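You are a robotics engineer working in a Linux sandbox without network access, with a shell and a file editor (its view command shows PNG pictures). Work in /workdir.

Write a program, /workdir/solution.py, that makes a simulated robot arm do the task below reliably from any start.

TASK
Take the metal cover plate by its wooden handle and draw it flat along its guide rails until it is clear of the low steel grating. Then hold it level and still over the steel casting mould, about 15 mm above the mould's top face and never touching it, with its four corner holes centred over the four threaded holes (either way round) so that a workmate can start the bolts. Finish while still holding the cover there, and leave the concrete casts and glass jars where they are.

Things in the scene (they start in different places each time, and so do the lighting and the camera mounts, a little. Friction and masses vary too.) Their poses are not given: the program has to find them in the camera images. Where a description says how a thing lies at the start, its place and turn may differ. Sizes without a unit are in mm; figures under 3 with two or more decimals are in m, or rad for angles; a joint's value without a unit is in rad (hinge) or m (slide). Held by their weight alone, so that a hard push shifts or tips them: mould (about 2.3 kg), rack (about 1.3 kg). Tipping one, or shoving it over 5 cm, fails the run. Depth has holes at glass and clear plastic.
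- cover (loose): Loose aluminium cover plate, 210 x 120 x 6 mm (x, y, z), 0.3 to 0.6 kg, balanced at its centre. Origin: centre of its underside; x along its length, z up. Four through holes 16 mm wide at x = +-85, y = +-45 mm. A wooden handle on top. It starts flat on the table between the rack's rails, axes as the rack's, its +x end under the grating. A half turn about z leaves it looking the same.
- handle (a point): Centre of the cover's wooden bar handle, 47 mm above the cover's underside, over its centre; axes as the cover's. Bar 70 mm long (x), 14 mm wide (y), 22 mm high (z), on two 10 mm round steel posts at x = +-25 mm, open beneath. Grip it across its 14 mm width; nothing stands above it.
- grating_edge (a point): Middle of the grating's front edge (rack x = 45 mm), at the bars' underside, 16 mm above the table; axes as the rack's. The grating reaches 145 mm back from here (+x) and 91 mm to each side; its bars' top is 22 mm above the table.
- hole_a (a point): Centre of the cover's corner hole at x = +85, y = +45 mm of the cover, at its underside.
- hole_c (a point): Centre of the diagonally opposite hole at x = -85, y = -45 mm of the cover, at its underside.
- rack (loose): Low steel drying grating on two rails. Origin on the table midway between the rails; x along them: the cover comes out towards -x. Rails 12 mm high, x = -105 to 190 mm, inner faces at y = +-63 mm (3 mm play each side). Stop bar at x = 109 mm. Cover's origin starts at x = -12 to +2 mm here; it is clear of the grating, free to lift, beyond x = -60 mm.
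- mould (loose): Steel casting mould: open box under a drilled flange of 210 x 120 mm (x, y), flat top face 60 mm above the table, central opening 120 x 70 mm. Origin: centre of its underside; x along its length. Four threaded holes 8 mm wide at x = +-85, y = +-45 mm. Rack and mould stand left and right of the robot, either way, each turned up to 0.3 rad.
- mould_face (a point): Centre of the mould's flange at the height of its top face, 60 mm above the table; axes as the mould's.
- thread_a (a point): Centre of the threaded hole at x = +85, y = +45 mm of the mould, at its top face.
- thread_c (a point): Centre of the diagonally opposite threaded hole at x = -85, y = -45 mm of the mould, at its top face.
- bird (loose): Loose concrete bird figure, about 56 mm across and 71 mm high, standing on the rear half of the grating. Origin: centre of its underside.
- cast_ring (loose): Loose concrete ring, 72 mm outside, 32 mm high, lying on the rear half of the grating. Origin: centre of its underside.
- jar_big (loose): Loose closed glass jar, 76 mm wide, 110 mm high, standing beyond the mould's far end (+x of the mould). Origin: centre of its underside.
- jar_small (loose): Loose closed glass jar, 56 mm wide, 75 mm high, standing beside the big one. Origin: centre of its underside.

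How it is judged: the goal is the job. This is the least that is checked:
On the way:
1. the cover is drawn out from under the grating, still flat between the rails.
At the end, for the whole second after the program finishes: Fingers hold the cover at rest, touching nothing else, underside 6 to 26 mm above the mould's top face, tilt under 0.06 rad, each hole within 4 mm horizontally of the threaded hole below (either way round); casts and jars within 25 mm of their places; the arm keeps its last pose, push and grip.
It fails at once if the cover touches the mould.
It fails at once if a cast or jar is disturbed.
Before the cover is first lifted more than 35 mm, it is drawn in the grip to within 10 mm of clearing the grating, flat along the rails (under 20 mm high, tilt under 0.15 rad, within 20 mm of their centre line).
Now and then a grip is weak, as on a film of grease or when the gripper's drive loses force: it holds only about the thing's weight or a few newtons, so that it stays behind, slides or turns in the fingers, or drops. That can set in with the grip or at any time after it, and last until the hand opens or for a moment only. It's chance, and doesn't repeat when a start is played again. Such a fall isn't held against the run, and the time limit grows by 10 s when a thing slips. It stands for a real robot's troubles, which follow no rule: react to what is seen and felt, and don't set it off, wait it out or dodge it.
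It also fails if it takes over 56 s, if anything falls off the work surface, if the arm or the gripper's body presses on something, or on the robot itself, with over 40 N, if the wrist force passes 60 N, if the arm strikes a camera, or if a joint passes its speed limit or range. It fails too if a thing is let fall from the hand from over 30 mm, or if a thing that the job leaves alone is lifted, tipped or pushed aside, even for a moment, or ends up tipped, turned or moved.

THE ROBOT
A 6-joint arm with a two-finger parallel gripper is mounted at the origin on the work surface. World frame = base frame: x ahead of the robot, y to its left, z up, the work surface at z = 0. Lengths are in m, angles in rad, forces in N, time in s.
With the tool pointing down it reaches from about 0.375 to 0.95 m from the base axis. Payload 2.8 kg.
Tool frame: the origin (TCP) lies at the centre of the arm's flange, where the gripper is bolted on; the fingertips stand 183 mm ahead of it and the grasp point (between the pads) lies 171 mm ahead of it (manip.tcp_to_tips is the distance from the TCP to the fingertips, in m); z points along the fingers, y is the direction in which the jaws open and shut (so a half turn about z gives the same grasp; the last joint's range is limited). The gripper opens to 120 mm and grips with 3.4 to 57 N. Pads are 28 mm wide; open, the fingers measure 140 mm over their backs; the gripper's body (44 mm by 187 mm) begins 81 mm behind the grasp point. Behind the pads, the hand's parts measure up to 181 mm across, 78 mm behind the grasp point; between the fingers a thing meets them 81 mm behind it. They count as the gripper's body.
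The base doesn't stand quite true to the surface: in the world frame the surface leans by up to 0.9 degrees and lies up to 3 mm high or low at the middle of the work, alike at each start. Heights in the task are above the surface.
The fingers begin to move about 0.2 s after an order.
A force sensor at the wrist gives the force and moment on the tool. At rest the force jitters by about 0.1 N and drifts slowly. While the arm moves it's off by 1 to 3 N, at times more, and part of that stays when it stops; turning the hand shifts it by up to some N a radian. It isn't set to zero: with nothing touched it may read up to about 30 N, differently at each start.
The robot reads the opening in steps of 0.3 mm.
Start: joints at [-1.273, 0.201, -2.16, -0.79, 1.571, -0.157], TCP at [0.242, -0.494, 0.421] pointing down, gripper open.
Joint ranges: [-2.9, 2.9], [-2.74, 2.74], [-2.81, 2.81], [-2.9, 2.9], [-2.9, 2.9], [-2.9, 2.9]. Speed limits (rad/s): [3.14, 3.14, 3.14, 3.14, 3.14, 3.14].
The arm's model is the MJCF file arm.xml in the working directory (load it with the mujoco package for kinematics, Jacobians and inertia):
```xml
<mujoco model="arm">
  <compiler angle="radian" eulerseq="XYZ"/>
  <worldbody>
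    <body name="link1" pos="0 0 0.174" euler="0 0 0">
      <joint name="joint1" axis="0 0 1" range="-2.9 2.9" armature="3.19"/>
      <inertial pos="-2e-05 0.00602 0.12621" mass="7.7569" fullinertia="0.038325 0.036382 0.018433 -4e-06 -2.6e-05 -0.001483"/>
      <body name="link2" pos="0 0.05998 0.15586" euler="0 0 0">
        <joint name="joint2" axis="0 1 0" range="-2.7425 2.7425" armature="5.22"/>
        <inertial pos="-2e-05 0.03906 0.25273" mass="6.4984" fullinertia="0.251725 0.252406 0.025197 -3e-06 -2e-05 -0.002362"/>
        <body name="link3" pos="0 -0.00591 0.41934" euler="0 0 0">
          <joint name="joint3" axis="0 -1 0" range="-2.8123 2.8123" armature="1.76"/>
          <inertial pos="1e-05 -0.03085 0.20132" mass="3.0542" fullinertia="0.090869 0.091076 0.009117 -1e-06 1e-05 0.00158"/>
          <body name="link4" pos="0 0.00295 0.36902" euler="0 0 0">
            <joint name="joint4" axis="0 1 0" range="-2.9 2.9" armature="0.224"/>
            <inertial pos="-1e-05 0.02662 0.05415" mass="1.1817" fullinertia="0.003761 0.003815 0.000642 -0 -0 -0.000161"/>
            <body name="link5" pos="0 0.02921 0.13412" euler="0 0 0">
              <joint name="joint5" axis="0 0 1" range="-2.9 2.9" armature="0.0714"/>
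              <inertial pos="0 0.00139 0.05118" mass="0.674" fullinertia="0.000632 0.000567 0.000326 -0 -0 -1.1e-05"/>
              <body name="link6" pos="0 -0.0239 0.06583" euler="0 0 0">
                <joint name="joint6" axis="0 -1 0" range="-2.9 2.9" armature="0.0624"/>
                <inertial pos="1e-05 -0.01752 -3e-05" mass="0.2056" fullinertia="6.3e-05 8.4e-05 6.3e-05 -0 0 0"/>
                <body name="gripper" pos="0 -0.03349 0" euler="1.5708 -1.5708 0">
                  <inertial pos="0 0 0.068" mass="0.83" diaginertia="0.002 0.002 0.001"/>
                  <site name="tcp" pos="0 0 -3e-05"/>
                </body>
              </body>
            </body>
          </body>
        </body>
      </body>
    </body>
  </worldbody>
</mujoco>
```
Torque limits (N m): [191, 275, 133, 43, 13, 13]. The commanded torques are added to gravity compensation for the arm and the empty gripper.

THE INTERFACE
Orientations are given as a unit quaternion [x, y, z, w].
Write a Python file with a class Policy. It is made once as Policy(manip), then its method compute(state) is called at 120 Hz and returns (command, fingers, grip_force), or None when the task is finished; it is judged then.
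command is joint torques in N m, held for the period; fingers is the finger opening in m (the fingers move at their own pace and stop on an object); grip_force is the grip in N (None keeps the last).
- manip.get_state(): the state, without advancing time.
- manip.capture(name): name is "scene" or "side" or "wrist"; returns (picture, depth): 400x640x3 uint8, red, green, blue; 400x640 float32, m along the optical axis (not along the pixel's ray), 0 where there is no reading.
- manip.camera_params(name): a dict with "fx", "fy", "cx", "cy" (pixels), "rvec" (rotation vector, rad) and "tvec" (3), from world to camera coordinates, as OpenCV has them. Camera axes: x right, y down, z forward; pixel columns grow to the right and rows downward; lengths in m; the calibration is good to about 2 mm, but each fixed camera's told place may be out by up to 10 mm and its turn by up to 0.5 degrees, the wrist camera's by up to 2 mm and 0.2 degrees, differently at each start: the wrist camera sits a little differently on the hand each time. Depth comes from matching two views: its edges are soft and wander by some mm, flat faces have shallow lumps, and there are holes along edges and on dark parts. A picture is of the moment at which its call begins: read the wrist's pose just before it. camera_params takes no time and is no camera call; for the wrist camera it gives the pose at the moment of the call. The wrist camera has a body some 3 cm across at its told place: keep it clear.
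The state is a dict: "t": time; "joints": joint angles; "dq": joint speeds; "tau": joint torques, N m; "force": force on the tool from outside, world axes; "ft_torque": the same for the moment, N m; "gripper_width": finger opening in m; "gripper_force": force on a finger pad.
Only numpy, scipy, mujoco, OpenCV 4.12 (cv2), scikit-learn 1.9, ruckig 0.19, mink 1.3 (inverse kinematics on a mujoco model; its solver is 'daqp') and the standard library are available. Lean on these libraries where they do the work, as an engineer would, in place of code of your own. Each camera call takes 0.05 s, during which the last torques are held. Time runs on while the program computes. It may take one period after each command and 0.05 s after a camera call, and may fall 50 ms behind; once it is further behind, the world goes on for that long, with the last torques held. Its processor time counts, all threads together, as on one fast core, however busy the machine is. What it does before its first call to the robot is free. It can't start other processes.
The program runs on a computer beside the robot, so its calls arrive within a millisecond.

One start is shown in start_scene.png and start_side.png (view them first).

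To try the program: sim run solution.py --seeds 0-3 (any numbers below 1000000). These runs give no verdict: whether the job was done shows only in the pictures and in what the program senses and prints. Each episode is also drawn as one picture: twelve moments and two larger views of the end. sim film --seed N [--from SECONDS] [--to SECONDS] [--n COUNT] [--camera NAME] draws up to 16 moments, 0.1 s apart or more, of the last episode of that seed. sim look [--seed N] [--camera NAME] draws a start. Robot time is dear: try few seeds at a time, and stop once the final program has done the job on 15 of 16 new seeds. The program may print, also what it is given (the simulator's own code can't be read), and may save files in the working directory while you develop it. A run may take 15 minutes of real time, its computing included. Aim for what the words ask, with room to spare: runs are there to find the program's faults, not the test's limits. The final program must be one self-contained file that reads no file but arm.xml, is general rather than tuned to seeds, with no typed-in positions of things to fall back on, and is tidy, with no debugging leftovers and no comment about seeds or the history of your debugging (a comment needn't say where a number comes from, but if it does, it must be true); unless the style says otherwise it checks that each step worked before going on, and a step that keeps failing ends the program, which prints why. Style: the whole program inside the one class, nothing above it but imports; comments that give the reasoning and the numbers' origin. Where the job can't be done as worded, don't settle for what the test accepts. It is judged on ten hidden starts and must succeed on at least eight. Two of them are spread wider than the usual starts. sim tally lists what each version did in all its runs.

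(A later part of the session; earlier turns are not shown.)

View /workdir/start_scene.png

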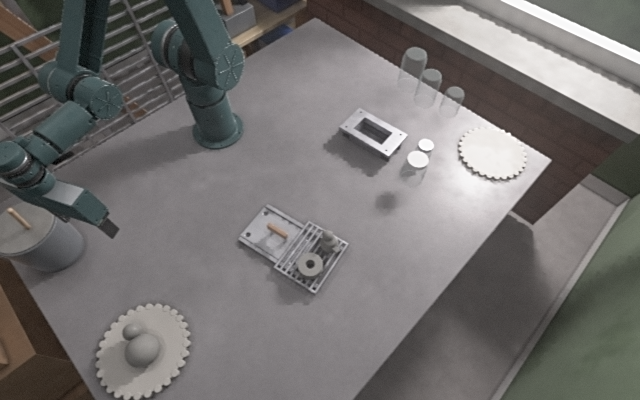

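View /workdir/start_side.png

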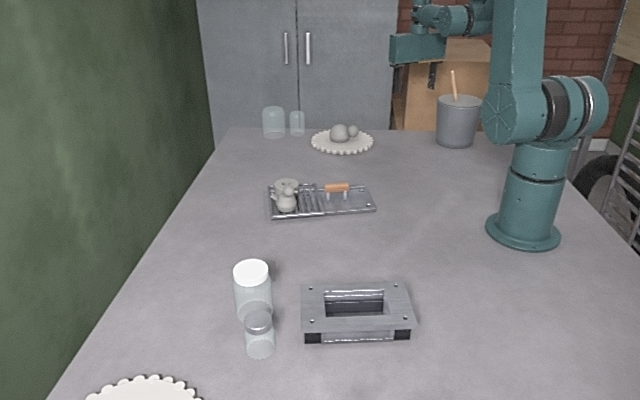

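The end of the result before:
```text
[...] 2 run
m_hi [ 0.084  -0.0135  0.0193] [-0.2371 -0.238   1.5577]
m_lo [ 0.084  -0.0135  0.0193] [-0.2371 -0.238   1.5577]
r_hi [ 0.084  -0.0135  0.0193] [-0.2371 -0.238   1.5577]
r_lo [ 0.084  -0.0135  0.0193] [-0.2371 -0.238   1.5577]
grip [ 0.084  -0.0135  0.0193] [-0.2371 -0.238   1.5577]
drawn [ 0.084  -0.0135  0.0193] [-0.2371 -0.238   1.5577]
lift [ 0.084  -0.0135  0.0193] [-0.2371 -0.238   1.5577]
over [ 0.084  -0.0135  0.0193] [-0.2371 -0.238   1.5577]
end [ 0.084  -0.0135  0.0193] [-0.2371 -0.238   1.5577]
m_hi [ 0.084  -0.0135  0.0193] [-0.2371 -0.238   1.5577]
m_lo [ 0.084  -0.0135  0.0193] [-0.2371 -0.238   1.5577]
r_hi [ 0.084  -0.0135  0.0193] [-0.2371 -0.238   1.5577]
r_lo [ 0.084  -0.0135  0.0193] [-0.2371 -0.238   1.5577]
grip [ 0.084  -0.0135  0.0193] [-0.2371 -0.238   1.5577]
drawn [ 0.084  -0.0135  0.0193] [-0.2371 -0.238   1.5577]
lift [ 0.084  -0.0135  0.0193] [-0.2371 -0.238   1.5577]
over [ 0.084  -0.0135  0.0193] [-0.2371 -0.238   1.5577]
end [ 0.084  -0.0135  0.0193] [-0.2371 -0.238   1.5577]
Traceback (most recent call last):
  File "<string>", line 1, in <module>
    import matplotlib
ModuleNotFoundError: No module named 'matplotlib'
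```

View /workdir/a0.png

View /workdir/a1.png

View /workdir/d1.png

```bash
cd /workdir; python - <<'E'
import pickle,glob,numpy as np
np.set_printoptions(precision=2,suppress=True,linewidth=220)
log,sh=pickle.load(open(sorted(glob.glob('data/q_*'))[1],'rb'));L=np.array(log)
for r in L[::36]: print('%.1f'%r[0],(r[1:7]-r[7:13])*1e3,r[25:31]-r[31:37],r[37:43],r[43]*1e3//.1/10,round(r[44],1))
K=L[L[:,0]<10]
for j in range(6):
    v=K[:,19+j];m=abs(v)>.01;A=np.c_[np.sign(v),v,np.ones(len(v)),K[:,31+j]][m];y=K[m,25+j];c=np.linalg.lstsq(A,y)[0];print(j,c,(A@c-y).std())
E
```

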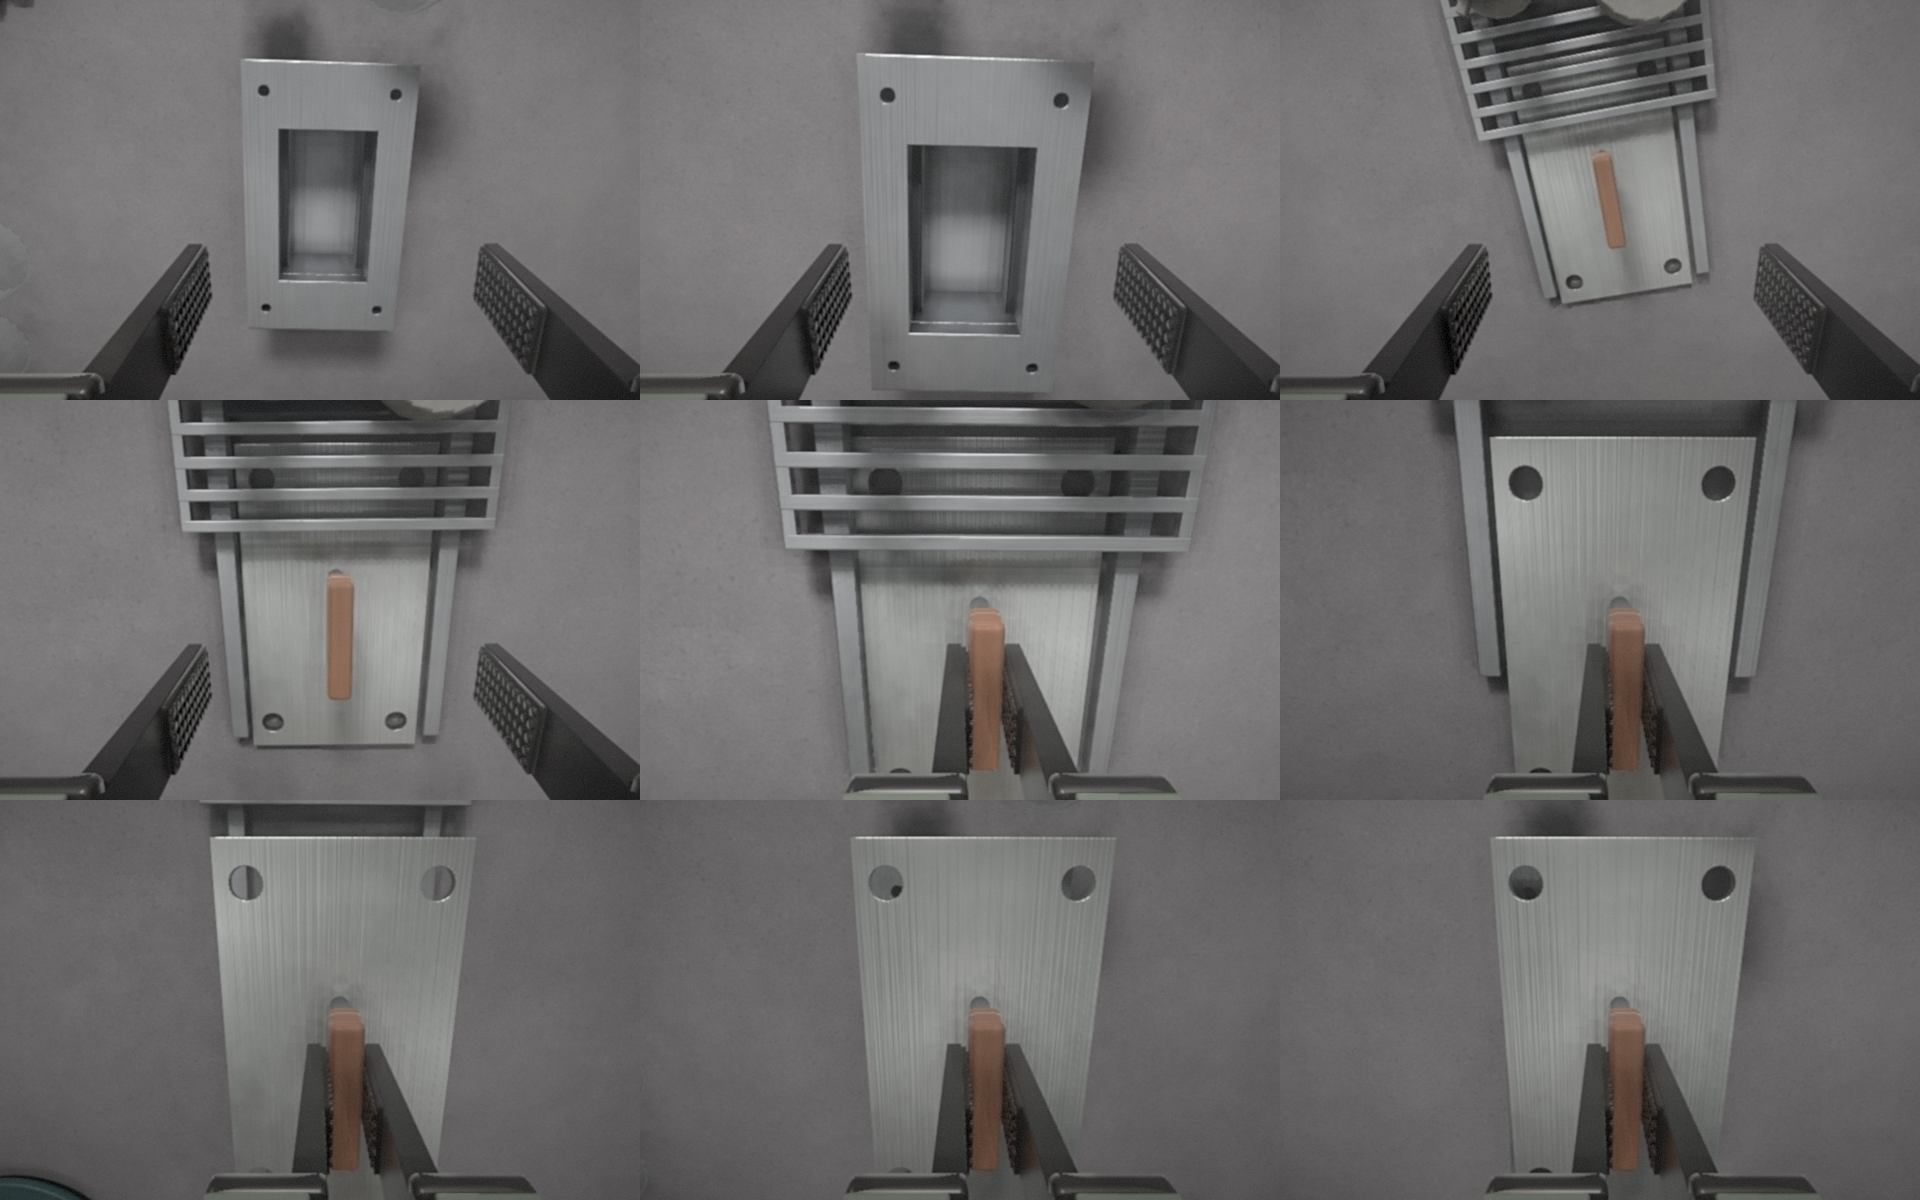

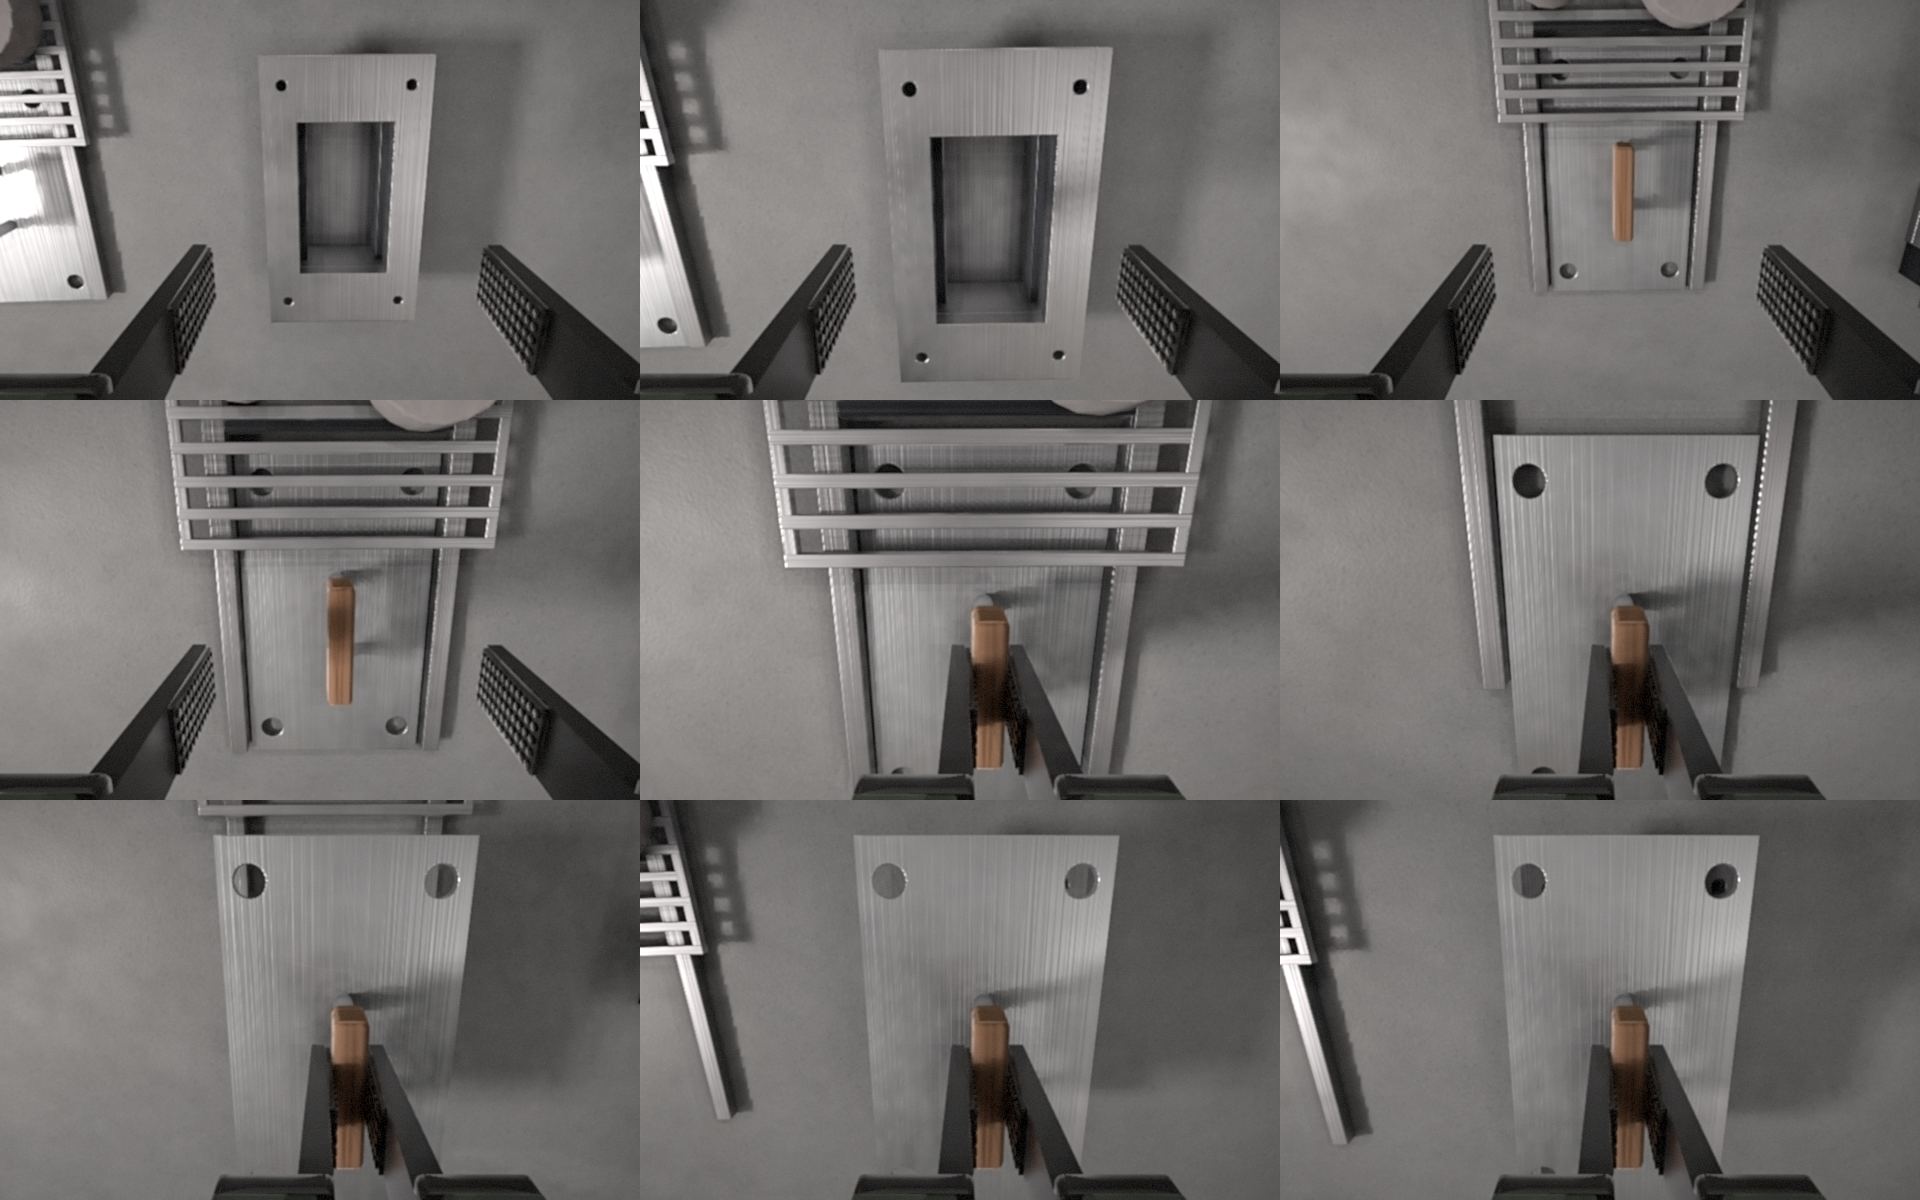

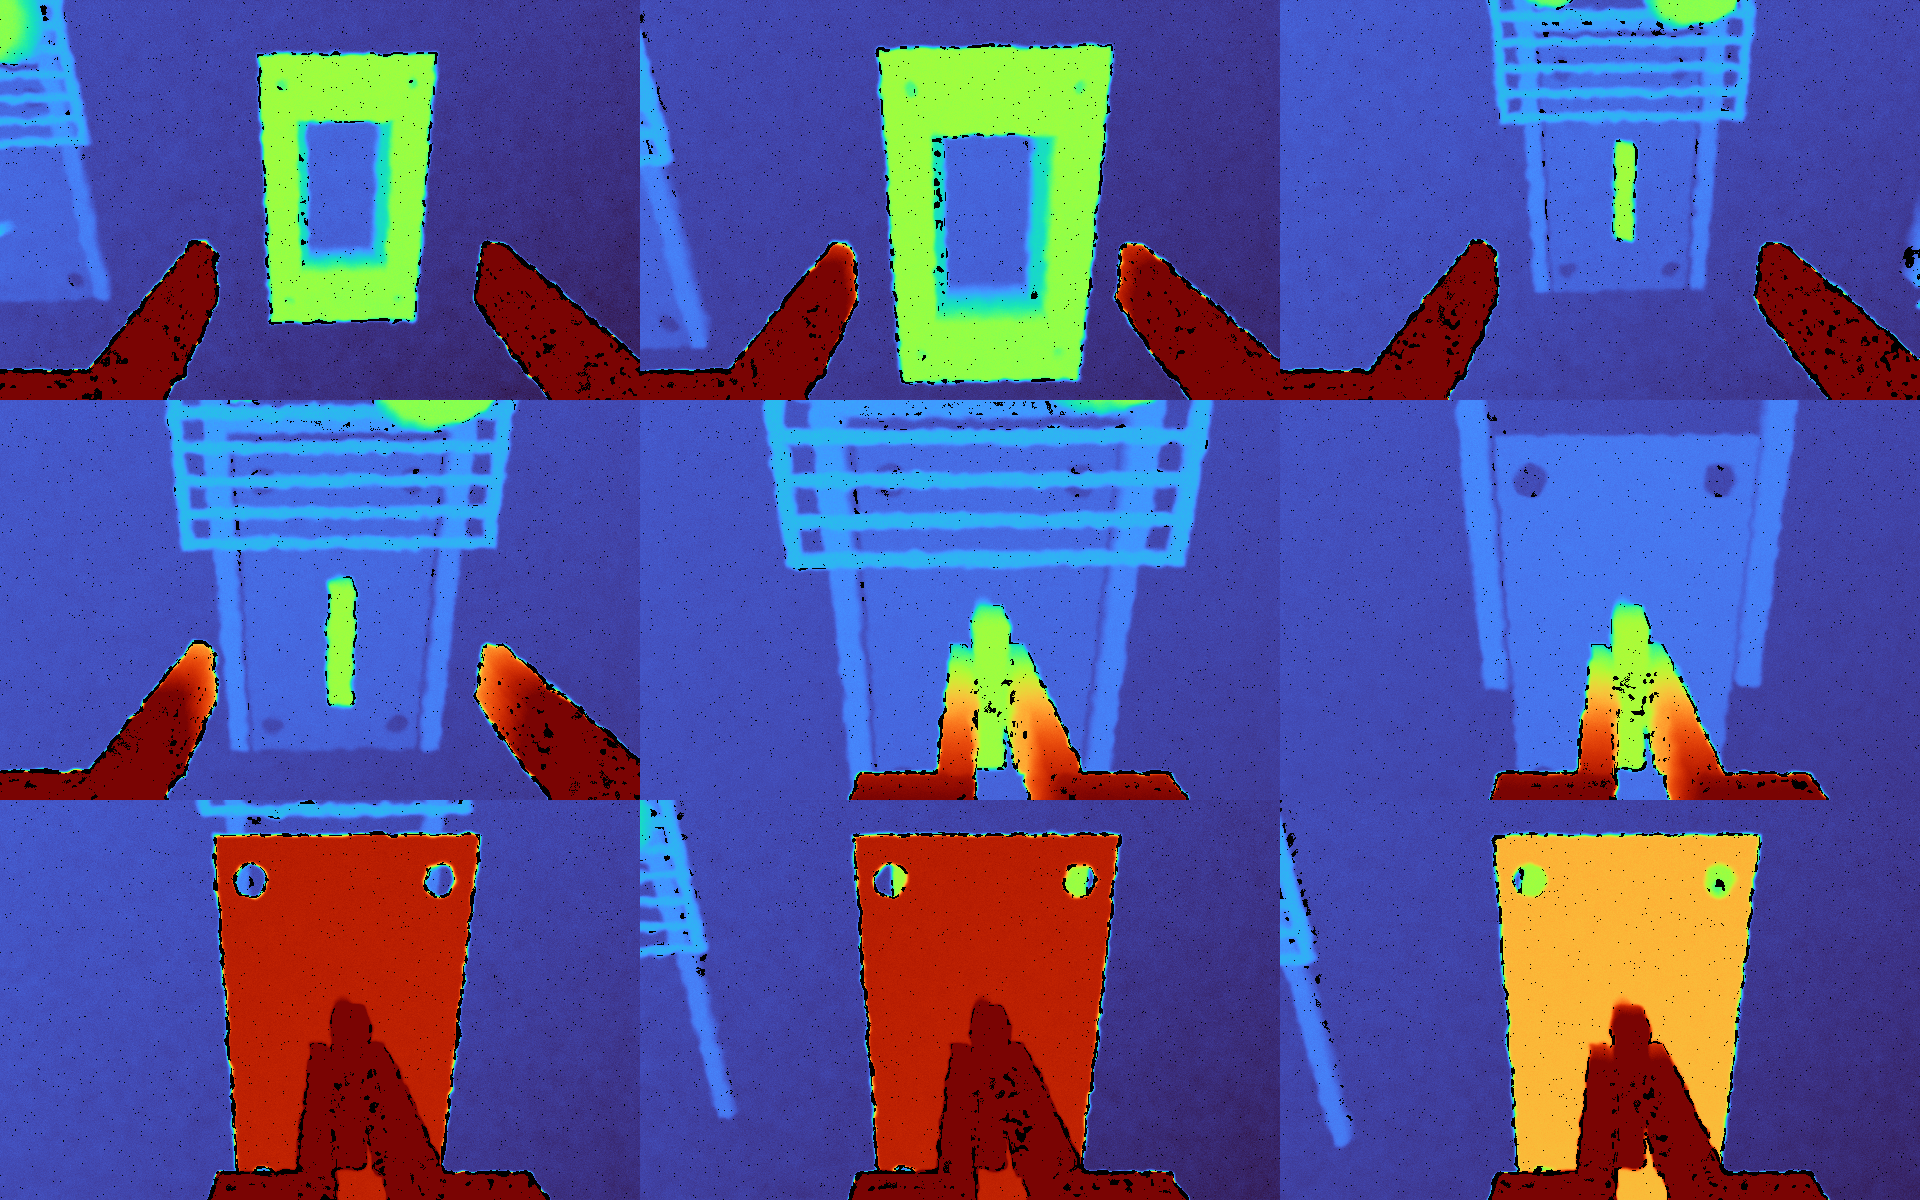

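```text
0.1 [ 0.02 -0.16  0.21 -0.14  0.    0.  ] [ 0.04 -0.95  0.43 -0.08 -0.    0.  ] [ -0.27  -2.55 -11.5    0.09  -0.15   0.04] 120.0 0.0
0.4 [ 1.86 -2.78 -4.11 -8.86  0.27 -5.61] [ 10.58 -19.07  -8.06  -3.     0.17  -0.44] [ -1.5   -2.94 -12.43   0.06  -0.13   0.04] 120.0 0.0
0.7 [ 0.42 -0.23 -0.81 -3.55  0.7  -6.21] [ 12.09 -17.88  -9.09  -3.12   0.26  -0.82] [  1.06  -2.65 -10.22   0.07  -0.12   0.03] 120.0 0.0
1.0 [ 0.37  0.11 -0.04 -0.42  1.12  0.15] [ 13.49 -14.61  -9.16  -3.14   0.38  -0.79] [-0.07 -2.02 -9.44  0.13 -0.12  0.02] 120.0 0.0
1.3 [ 0.4   3.52  0.79 -1.89  0.93  2.88] [13.99 18.13 -6.66 -3.22  0.47 -0.58] [  0.52  -5.25 -11.97   0.18  -0.13   0.02] 120.0 0.0
1.6 [-0.14  0.58  4.48  3.48  0.15  6.49] [12.36 18.9   7.89 -2.95  0.45 -0.17] [  0.44  -0.77 -11.74   0.23  -0.11   0.01] 120.0 0.0
1.9 [-0.43 -0.09  0.35  0.42 -0.24  5.51] [10.65 17.59  8.09 -2.99  0.41  0.14] [ -0.48  -2.52 -10.07   0.22  -0.08   0.01] 120.0 0.0
2.2 [-0.28 -0.11 -0.02  0.19 -0.07  5.29] [ 9.71 17.19  8.01 -2.95  0.39  0.46] [ -0.36  -2.62 -11.23   0.21  -0.06   0.01] 120.0 0.0
2.5 [-0.28 -0.11 -0.03  0.2  -0.07  5.29] [ 8.72 16.4   7.92 -2.9   0.37  0.77] [ -0.37  -2.62 -11.2    0.2   -0.06   0.02] 120.0 0.0
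2.9 [-0.33  0.01 -3.09 -2.63 -0.06  0.37] [ 7.61 18.19 -2.12 -3.15  0.35  0.76] [ -1.04  -2.12 -11.07   0.2   -0.06   0.01] 120.0 0.0
3.1 [-0.3   0.19 -2.74 -2.77 -0.07 -0.69] [ 6.56 21.26 -8.26 -3.36  0.32  0.75] [  0.41  -2.96 -10.25   0.2   -0.07   0.01] 120.0 0.0
3.5 [-0.24 -0.12 -0.04  0.7  -0.07 -0.69] [ 5.88 19.03 -7.9  -3.16  0.31  0.71] [ -0.49  -2.03 -11.37   0.2   -0.05   0.03] 120.0 0.0
3.8 [-0.29 -0.38  0.17  1.38 -0.06 -0.7 ] [ 4.67 16.82 -7.68 -2.82  0.29  0.67] [ -0.35  -2.67 -10.72   0.2   -0.05   0.01] 120.0 0.0
4.0 [-0.3  -0.34  0.14  1.41 -0.07 -0.7 ] [ 3.56 15.03 -7.58 -2.49  0.27  0.62] [ -0.2   -2.76 -10.73   0.19  -0.05   0.01] 120.0 0.0
4.4 [-0.2  -6.81  2.16 22.91 -0.09 -0.69] [  3.67 -22.31  -2.57   3.95   0.25   0.58] [ -1.41  -2.62 -12.03   0.2   -0.05   0.03] 120.0 0.0
4.7 [-0.36 -0.63  4.01  8.32 -0.08 -0.7 ] [  1.75 -19.53   7.97   3.23   0.23   0.54] [-0.15 -3.27 -9.77  0.22 -0.06  0.02] 120.0 0.0
5.0 [ 0.95  0.43  0.12 -0.94 -0.07  0.5 ] [ 10.35 -16.62   7.3    2.94   0.34   0.64] [ -0.21  -2.58 -11.79   0.2   -0.06   0.02] 120.0 0.0
5.3 [ 0.9  -0.2  -7.07 -4.22  0.23  3.87] [ 11.81 -17.35 -10.37   2.72   0.39   0.94] [ -0.35  -3.07 -12.12   0.12  -0.09   0.01] 120.0 0.0
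5.6 [ 0.64  3.83  3.76 -2.47  0.01  2.14] [13.23 14.55  8.3   1.91  0.43  1.06] [ -0.77  -0.66 -10.13   0.19  -0.07   0.02] 120.0 0.0
5.9 [ 0.19  1.73  2.59  2.85 -0.23 -0.14] [13.24 18.35  8.06  3.13  0.41  1.02] [  0.78  -4.4  -10.85   0.22  -0.08  -0.  ] 120.0 0.0
6.2 [-0.35  0.09  0.16  0.02 -0.36 -2.11] [11.34 17.89  8.4   3.04  0.35  0.87] [  0.28  -1.38 -11.74   0.26  -0.06   0.01] 120.0 0.0
6.5 [-0.28 -0.06 -0.17 -0.27 -0.05 -1.9 ] [10.26 17.51  8.06  2.97  0.33  0.75] [ -0.58  -2.79 -11.34   0.21  -0.05   0.02] 120.0 0.0
6.8 [-0.28 -0.06 -0.18 -0.28 -0.04 -1.9 ] [ 9.1  16.95  7.63  2.9   0.31  0.64] [ -0.48  -2.7  -11.36   0.2   -0.06   0.01] 120.0 0.0
7.2 [-0.44  0.49 -0.55 -1.4  -0.04 -2.04] [ 6.74 18.83  6.42  2.21  0.27  0.51] [  0.09  -2.61 -10.29   0.2   -0.06   0.01] 120.0 0.0
7.5 [ -4.59   0.45  -6.64 -20.6   -0.29  -8.21] [-12.51  20.97  -8.61  -3.28  -0.02  -0.07] [ -0.11  -2.64 -10.49   0.25  -0.07   0.01] 120.0 0.0
7.8 [ -0.59   0.02  -1.44  -1.93  -0.02 -14.06] [-9.97 19.93 -7.7  -3.22  0.02 -0.84] [ -0.15  -2.65 -12.4    0.18  -0.06   0.02] 120.0 0.0
8.1 [-0.04 -0.15  0.18  1.29 -0.03 -0.7 ] [-10.02  17.89  -7.33  -2.93   0.02  -0.77] [ -0.18  -2.62 -10.87   0.19  -0.06   0.02] 120.0 0.0
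8.3 [-0.   -0.32  0.17  1.31 -0.04  0.06] [-9.91 15.97 -7.05 -2.63  0.02 -0.78] [ -0.27  -2.55 -10.88   0.19  -0.04   0.  ] 120.0 0.0
8.7 [-0.    0.33  0.12  0.68 -0.03  0.07] [-10.13  19.06  -6.95  -2.62   0.01  -0.77] [ -0.2   -2.72 -10.72   0.18  -0.05   0.01] 120.0 0.0
9.0 [ 0.29  0.23  0.22 -1.54 -0.04  0.39] [-8.71 19.2  -5.83 -3.24  0.03 -0.74] [ -1.6   -2.42 -10.63   0.2   -0.05   0.01] 79.6 0.0
9.3 [ 0.87  0.34  5.02  2.24 -0.04  0.99] [-4.97 19.64  8.22 -3.16  0.08 -0.68] [  0.29  -2.89 -11.31   0.2   -0.05   0.01] 50.1 0.0
9.6 [ 1.06 -0.11  1.21  1.39 -0.04  1.2 ] [-0.32 17.62  7.69 -2.9   0.14 -0.61] [ -0.42  -3.15 -11.22   0.2   -0.05   0.01] 50.1 0.0
9.9 [ 1.04 -0.23  0.21  1.42 -0.04  1.2 ] [ 4.4  16.6   7.86 -2.51  0.2  -0.54] [ -0.6   -2.58 -10.92   0.19  -0.05   0.01] 50.1 0.0
10.2 [ 1.04 -0.22  0.11  1.43 -0.04  1.2 ] [ 8.83 15.54  7.74 -2.13  0.26 -0.47] [ -0.51  -2.69 -11.05   0.2   -0.06   0.01] 36.4 0.0
10.6 [ 0.67 -0.1  -0.03  1.76 -0.73  1.13] [10.18 15.37  7.32 -1.6   0.15 -0.4 ] [-0.42 -2.99 -9.91  0.35 -0.05 -0.01] 13.8 49.9
10.8 [-0.   -0.07 -0.06  1.77 -0.41  1.12] [10.42 15.28  6.85 -1.08  0.14 -0.33] [-0.17 -3.35 -9.9   0.3  -0.07 -0.01] 13.8 49.9
11.2 [-0.   -0.07 -0.07  1.76 -0.41  1.12] [10.4  15.56  6.35 -0.56  0.11 -0.26] [ -0.18  -3.37 -10.04   0.3   -0.06  -0.01] 13.8 49.9
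11.5 [ 0.   -5.38 -0.85  6.24 -0.5   1.11] [ 11.35 -21.67   5.64   0.43   0.07  -0.2 ] [  0.11  -3.13 -10.88   0.33  -0.16  -0.01] 13.8 49.9
11.8 [-0.1  -1.38 -0.76  7.83 -0.04  1.23] [ 10.64 -19.33   2.96   2.67   0.08  -0.12] [ -0.48  -2.66 -14.29   0.21  -0.05   0.02] 13.8 49.9
12.1 [-0.22 -0.12 -4.49 -4.9   0.05  3.49] [ 10.31 -19.46  -7.42   0.88   0.07   0.13] [  0.13  -2.28 -14.82   0.2   -0.11   0.02] 13.8 49.9
12.4 [  0.01   0.45  -1.45 -12.51  -0.15  11.11] [ 10.36 -17.72  -8.43  -2.66   0.05   0.89] [  0.28  -2.03 -10.82   0.27  -0.54  -0.03] 13.8 49.9
12.7 [ 0.01  0.03 -0.09 -4.19 -0.05  1.96] [ 10.33 -19.09  -7.64  -3.76   0.05   0.8 ] [  0.12  -3.37 -13.57   0.21  -0.09   0.02] 13.8 49.9
13.0 [-0.01  0.01  0.04 -0.27 -0.07 -0.  ] [ 10.31 -19.42  -7.45  -3.8    0.04   0.79] [ -0.43  -2.67 -14.73   0.21  -0.05   0.02] 13.8 49.9
13.3 [-0.01  0.    0.12  0.18 -0.08 -0.12] [ 10.11 -19.19  -7.13  -3.75   0.03   0.79] [ -0.6   -1.75 -14.33   0.21  -0.04   0.01] 13.8 49.9
13.6 [-0.02  0.01  0.09  0.26 -0.07 -0.15] [  9.99 -19.11  -6.98  -3.68   0.03   0.78] [ -0.53  -2.82 -14.54   0.21  -0.06   0.  ] 13.8 49.9
13.9 [-0.   -0.    0.08  0.23 -0.05 -0.12] [  9.88 -19.08  -6.91  -3.62   0.02   0.77] [ -0.01  -2.49 -14.62   0.21  -0.06   0.01] 13.8 49.9
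14.2 [ 0.03 -0.18 -0.3   5.1  -0.11 -0.12] [ 10.25 -19.46  -7.68  -1.5    0.02   0.76] [ -0.05  -2.28 -14.99   0.22  -0.11   0.02] 13.8 49.9
14.6 [ 0.03 -0.82  1.04 13.16 -0.05 -0.12] [ 10.53 -23.16  -6.69   2.52   0.02   0.76] [ -1.46  -2.37 -16.11   0.2   -0.01   0.01] 13.8 49.9
14.8 [ 0.01 -0.12  0.59  1.87 -0.04 -0.12] [ 10.49 -23.31  -4.87   2.84   0.02   0.75] [  0.03  -2.04 -15.45   0.22  -0.08   0.01] 13.8 49.9
15.2 [-0.05  0.33  5.92  2.53 -0.09 -0.12] [  9.49 -22.27   9.61   2.61   0.     0.74] [ -0.38  -2.03 -14.21   0.21  -0.04   0.  ] 13.8 49.9
15.4 [-0.02  0.32  0.47 -0.8  -0.04 -0.12] [  9.4  -19.25   9.     2.41   0.     0.73] [ -0.05  -2.5  -13.84   0.2   -0.07   0.02] 13.8 49.9
15.8 [ 0.01  0.25 -0.03 -0.98 -0.04 -0.12] [  9.71 -18.13   9.05   2.17   0.     0.73] [ -0.37  -2.23 -14.27   0.21  -0.07   0.01] 13.8 49.9
16.1 [-3.5  -0.68 -2.13 -2.14 -0.08 -3.49] [-10.75 -20.34   2.26   1.8   -0.28   0.42] [ -0.46  -2.02 -14.58   0.21  -0.06   0.01] 13.8 49.9
16.4 [ -1.8    0.13  -4.25 -16.05  -0.37 -21.74] [-11.22 -19.22  -7.47  -2.92  -0.35  -0.97] [  1.03  -2.56 -14.46   0.27  -0.12   0.01] 13.8 49.9
16.7 [-0.4   0.04 -0.65 -5.65 -0.29 -3.09] [-12.84 -19.93  -7.45  -3.72  -0.39  -1.01] [ -2.06  -2.31 -14.52   0.23  -0.08   0.01] 13.8 49.9
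17.0 [-0.15  0.06  0.06 -0.13 -0.   -0.73] [-13.27 -19.06  -7.33  -3.67  -0.4   -1.05] [  1.27  -3.74 -15.41   0.19  -0.07   0.  ] 13.8 49.9
17.3 [0.35 2.22 4.28 2.14 0.22 0.92] [-12.52  -1.45   5.42  -3.28  -0.35  -0.97] [ -0.05  -2.7  -13.73   0.13  -0.06  -0.  ] 13.8 49.9
17.6 [0.51 2.36 3.41 9.61 0.21 1.83] [-11.1   15.04   9.3   -0.09  -0.31  -0.85] [  0.66  -3.   -13.87   0.15  -0.03   0.02] 13.8 49.9
17.9 [ 0.23 -0.04  0.81 11.33 -0.07  1.35] [-10.14  15.77   8.86   2.65  -0.3   -0.77] [ -0.44  -2.82 -14.16   0.18  -0.1    0.  ] 13.8 49.9
18.2 [ 0.18 -0.12  0.05  0.82 -0.12  1.34] [-9.51 14.87  9.11  2.33 -0.31 -0.69] [ -0.05  -2.5  -14.17   0.2   -0.06   0.02] 13.8 49.9
18.6 [ 6.26  0.17  0.39  0.15  0.66 10.29] [13.35 16.11  9.54  2.42  0.03  0.09] [ -1.03  -2.25 -15.84   0.11   0.02   0.01] 13.8 49.9
18.9 [ 0.77  0.06  0.17  0.34 -0.2  12.63] [10.47 16.95  9.97  2.5  -0.05  0.84] [  0.94  -1.75 -14.95   0.21  -0.09   0.02] 13.8 49.9
19.1 [-0.07 -0.07 -0.18 -0.29 -0.26 -0.04] [10.06 16.02  9.24  2.41 -0.08  0.78] [  0.15  -2.52 -14.49   0.2   -0.12   0.01] 13.8 49.9
19.4 [-0.08 -0.08 -0.22 -0.44 -0.12 -0.52] [ 9.97 15.56  9.    2.3  -0.09  0.76] [ -0.33  -2.27 -14.63   0.21  -0.07   0.01] 13.8 49.9
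19.8 [-0.09  0.13 -1.09 -5.1  -0.07 -0.52] [ 9.71 15.46  6.74  0.37 -0.1   0.73] [ -0.17  -2.59 -13.86   0.18  -0.08   0.01] 13.8 49.9
20.1 [ -0.07   0.42  -7.53 -17.1   -0.13  -0.52] [ 9.67 18.23 -9.38 -3.72 -0.12  0.7 ] [  0.01  -2.7  -14.14   0.16  -0.17   0.01] 13.8 49.9
20.4 [-0.06 -0.08 -0.93 -1.14 -0.11 -0.52] [ 9.35 16.4  -6.67 -3.79 -0.13  0.66] [  0.27  -2.43 -14.94   0.21  -0.06   0.  ] 13.8 49.9
20.7 [-0.09 -0.15 -0.03  0.63 -0.12 -0.52] [ 8.94 15.71 -6.79 -3.62 -0.15  0.63] [ -0.    -2.34 -14.61   0.21  -0.07   0.01] 13.8 49.9
21.0 [-0.08 -0.16  0.03  0.63 -0.11 -0.52] [ 8.71 14.75 -6.8  -3.49 -0.16  0.6 ] [ -0.19  -2.59 -14.49   0.2   -0.06   0.01] 13.8 49.9
21.3 [-0.09 -0.16  0.03  0.62 -0.12 -0.52] [ 8.34 13.78 -6.79 -3.33 -0.18  0.57] [ -0.3   -2.46 -14.55   0.2   -0.07   0.02] 13.8 49.9
21.6 [-0.09 -0.17  0.04  0.62 -0.12 -0.52] [ 8.02 12.71 -6.69 -3.2  -0.19  0.54] [ -0.3   -2.56 -14.46   0.21  -0.07   0.01] 13.8 49.9
0 [10.33  4.36  0.16  0.99] 0.5727614847844998
1 [18.06  6.52 -0.01  1.08] 1.4099969871209173
2 [ 8.61  0.19 -0.12  1.35] 0.8345751536580353
3 [3.09 0.82 0.05 2.33] 0.18019335964998556
4 [0. 0. 0. 0.] nan
5 [0.79 0.42 0.   1.13] 0.027281378034986977
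numpy/_core/_methods.py:222: RuntimeWarning: Degrees of freedom <= 0 for slice
  ret = _var(a, axis=axis, dtype=dtype, out=out, ddof=ddof,
numpy/_core/_methods.py:180: RuntimeWarning: invalid value encountered in divide
  arrmean = um.true_divide(arrmean, div, out=arrmean,
numpy/_core/_methods.py:214: RuntimeWarning: invalid value encountered in scalar divide
  ret = ret.dtype.type(ret / rcount)
```

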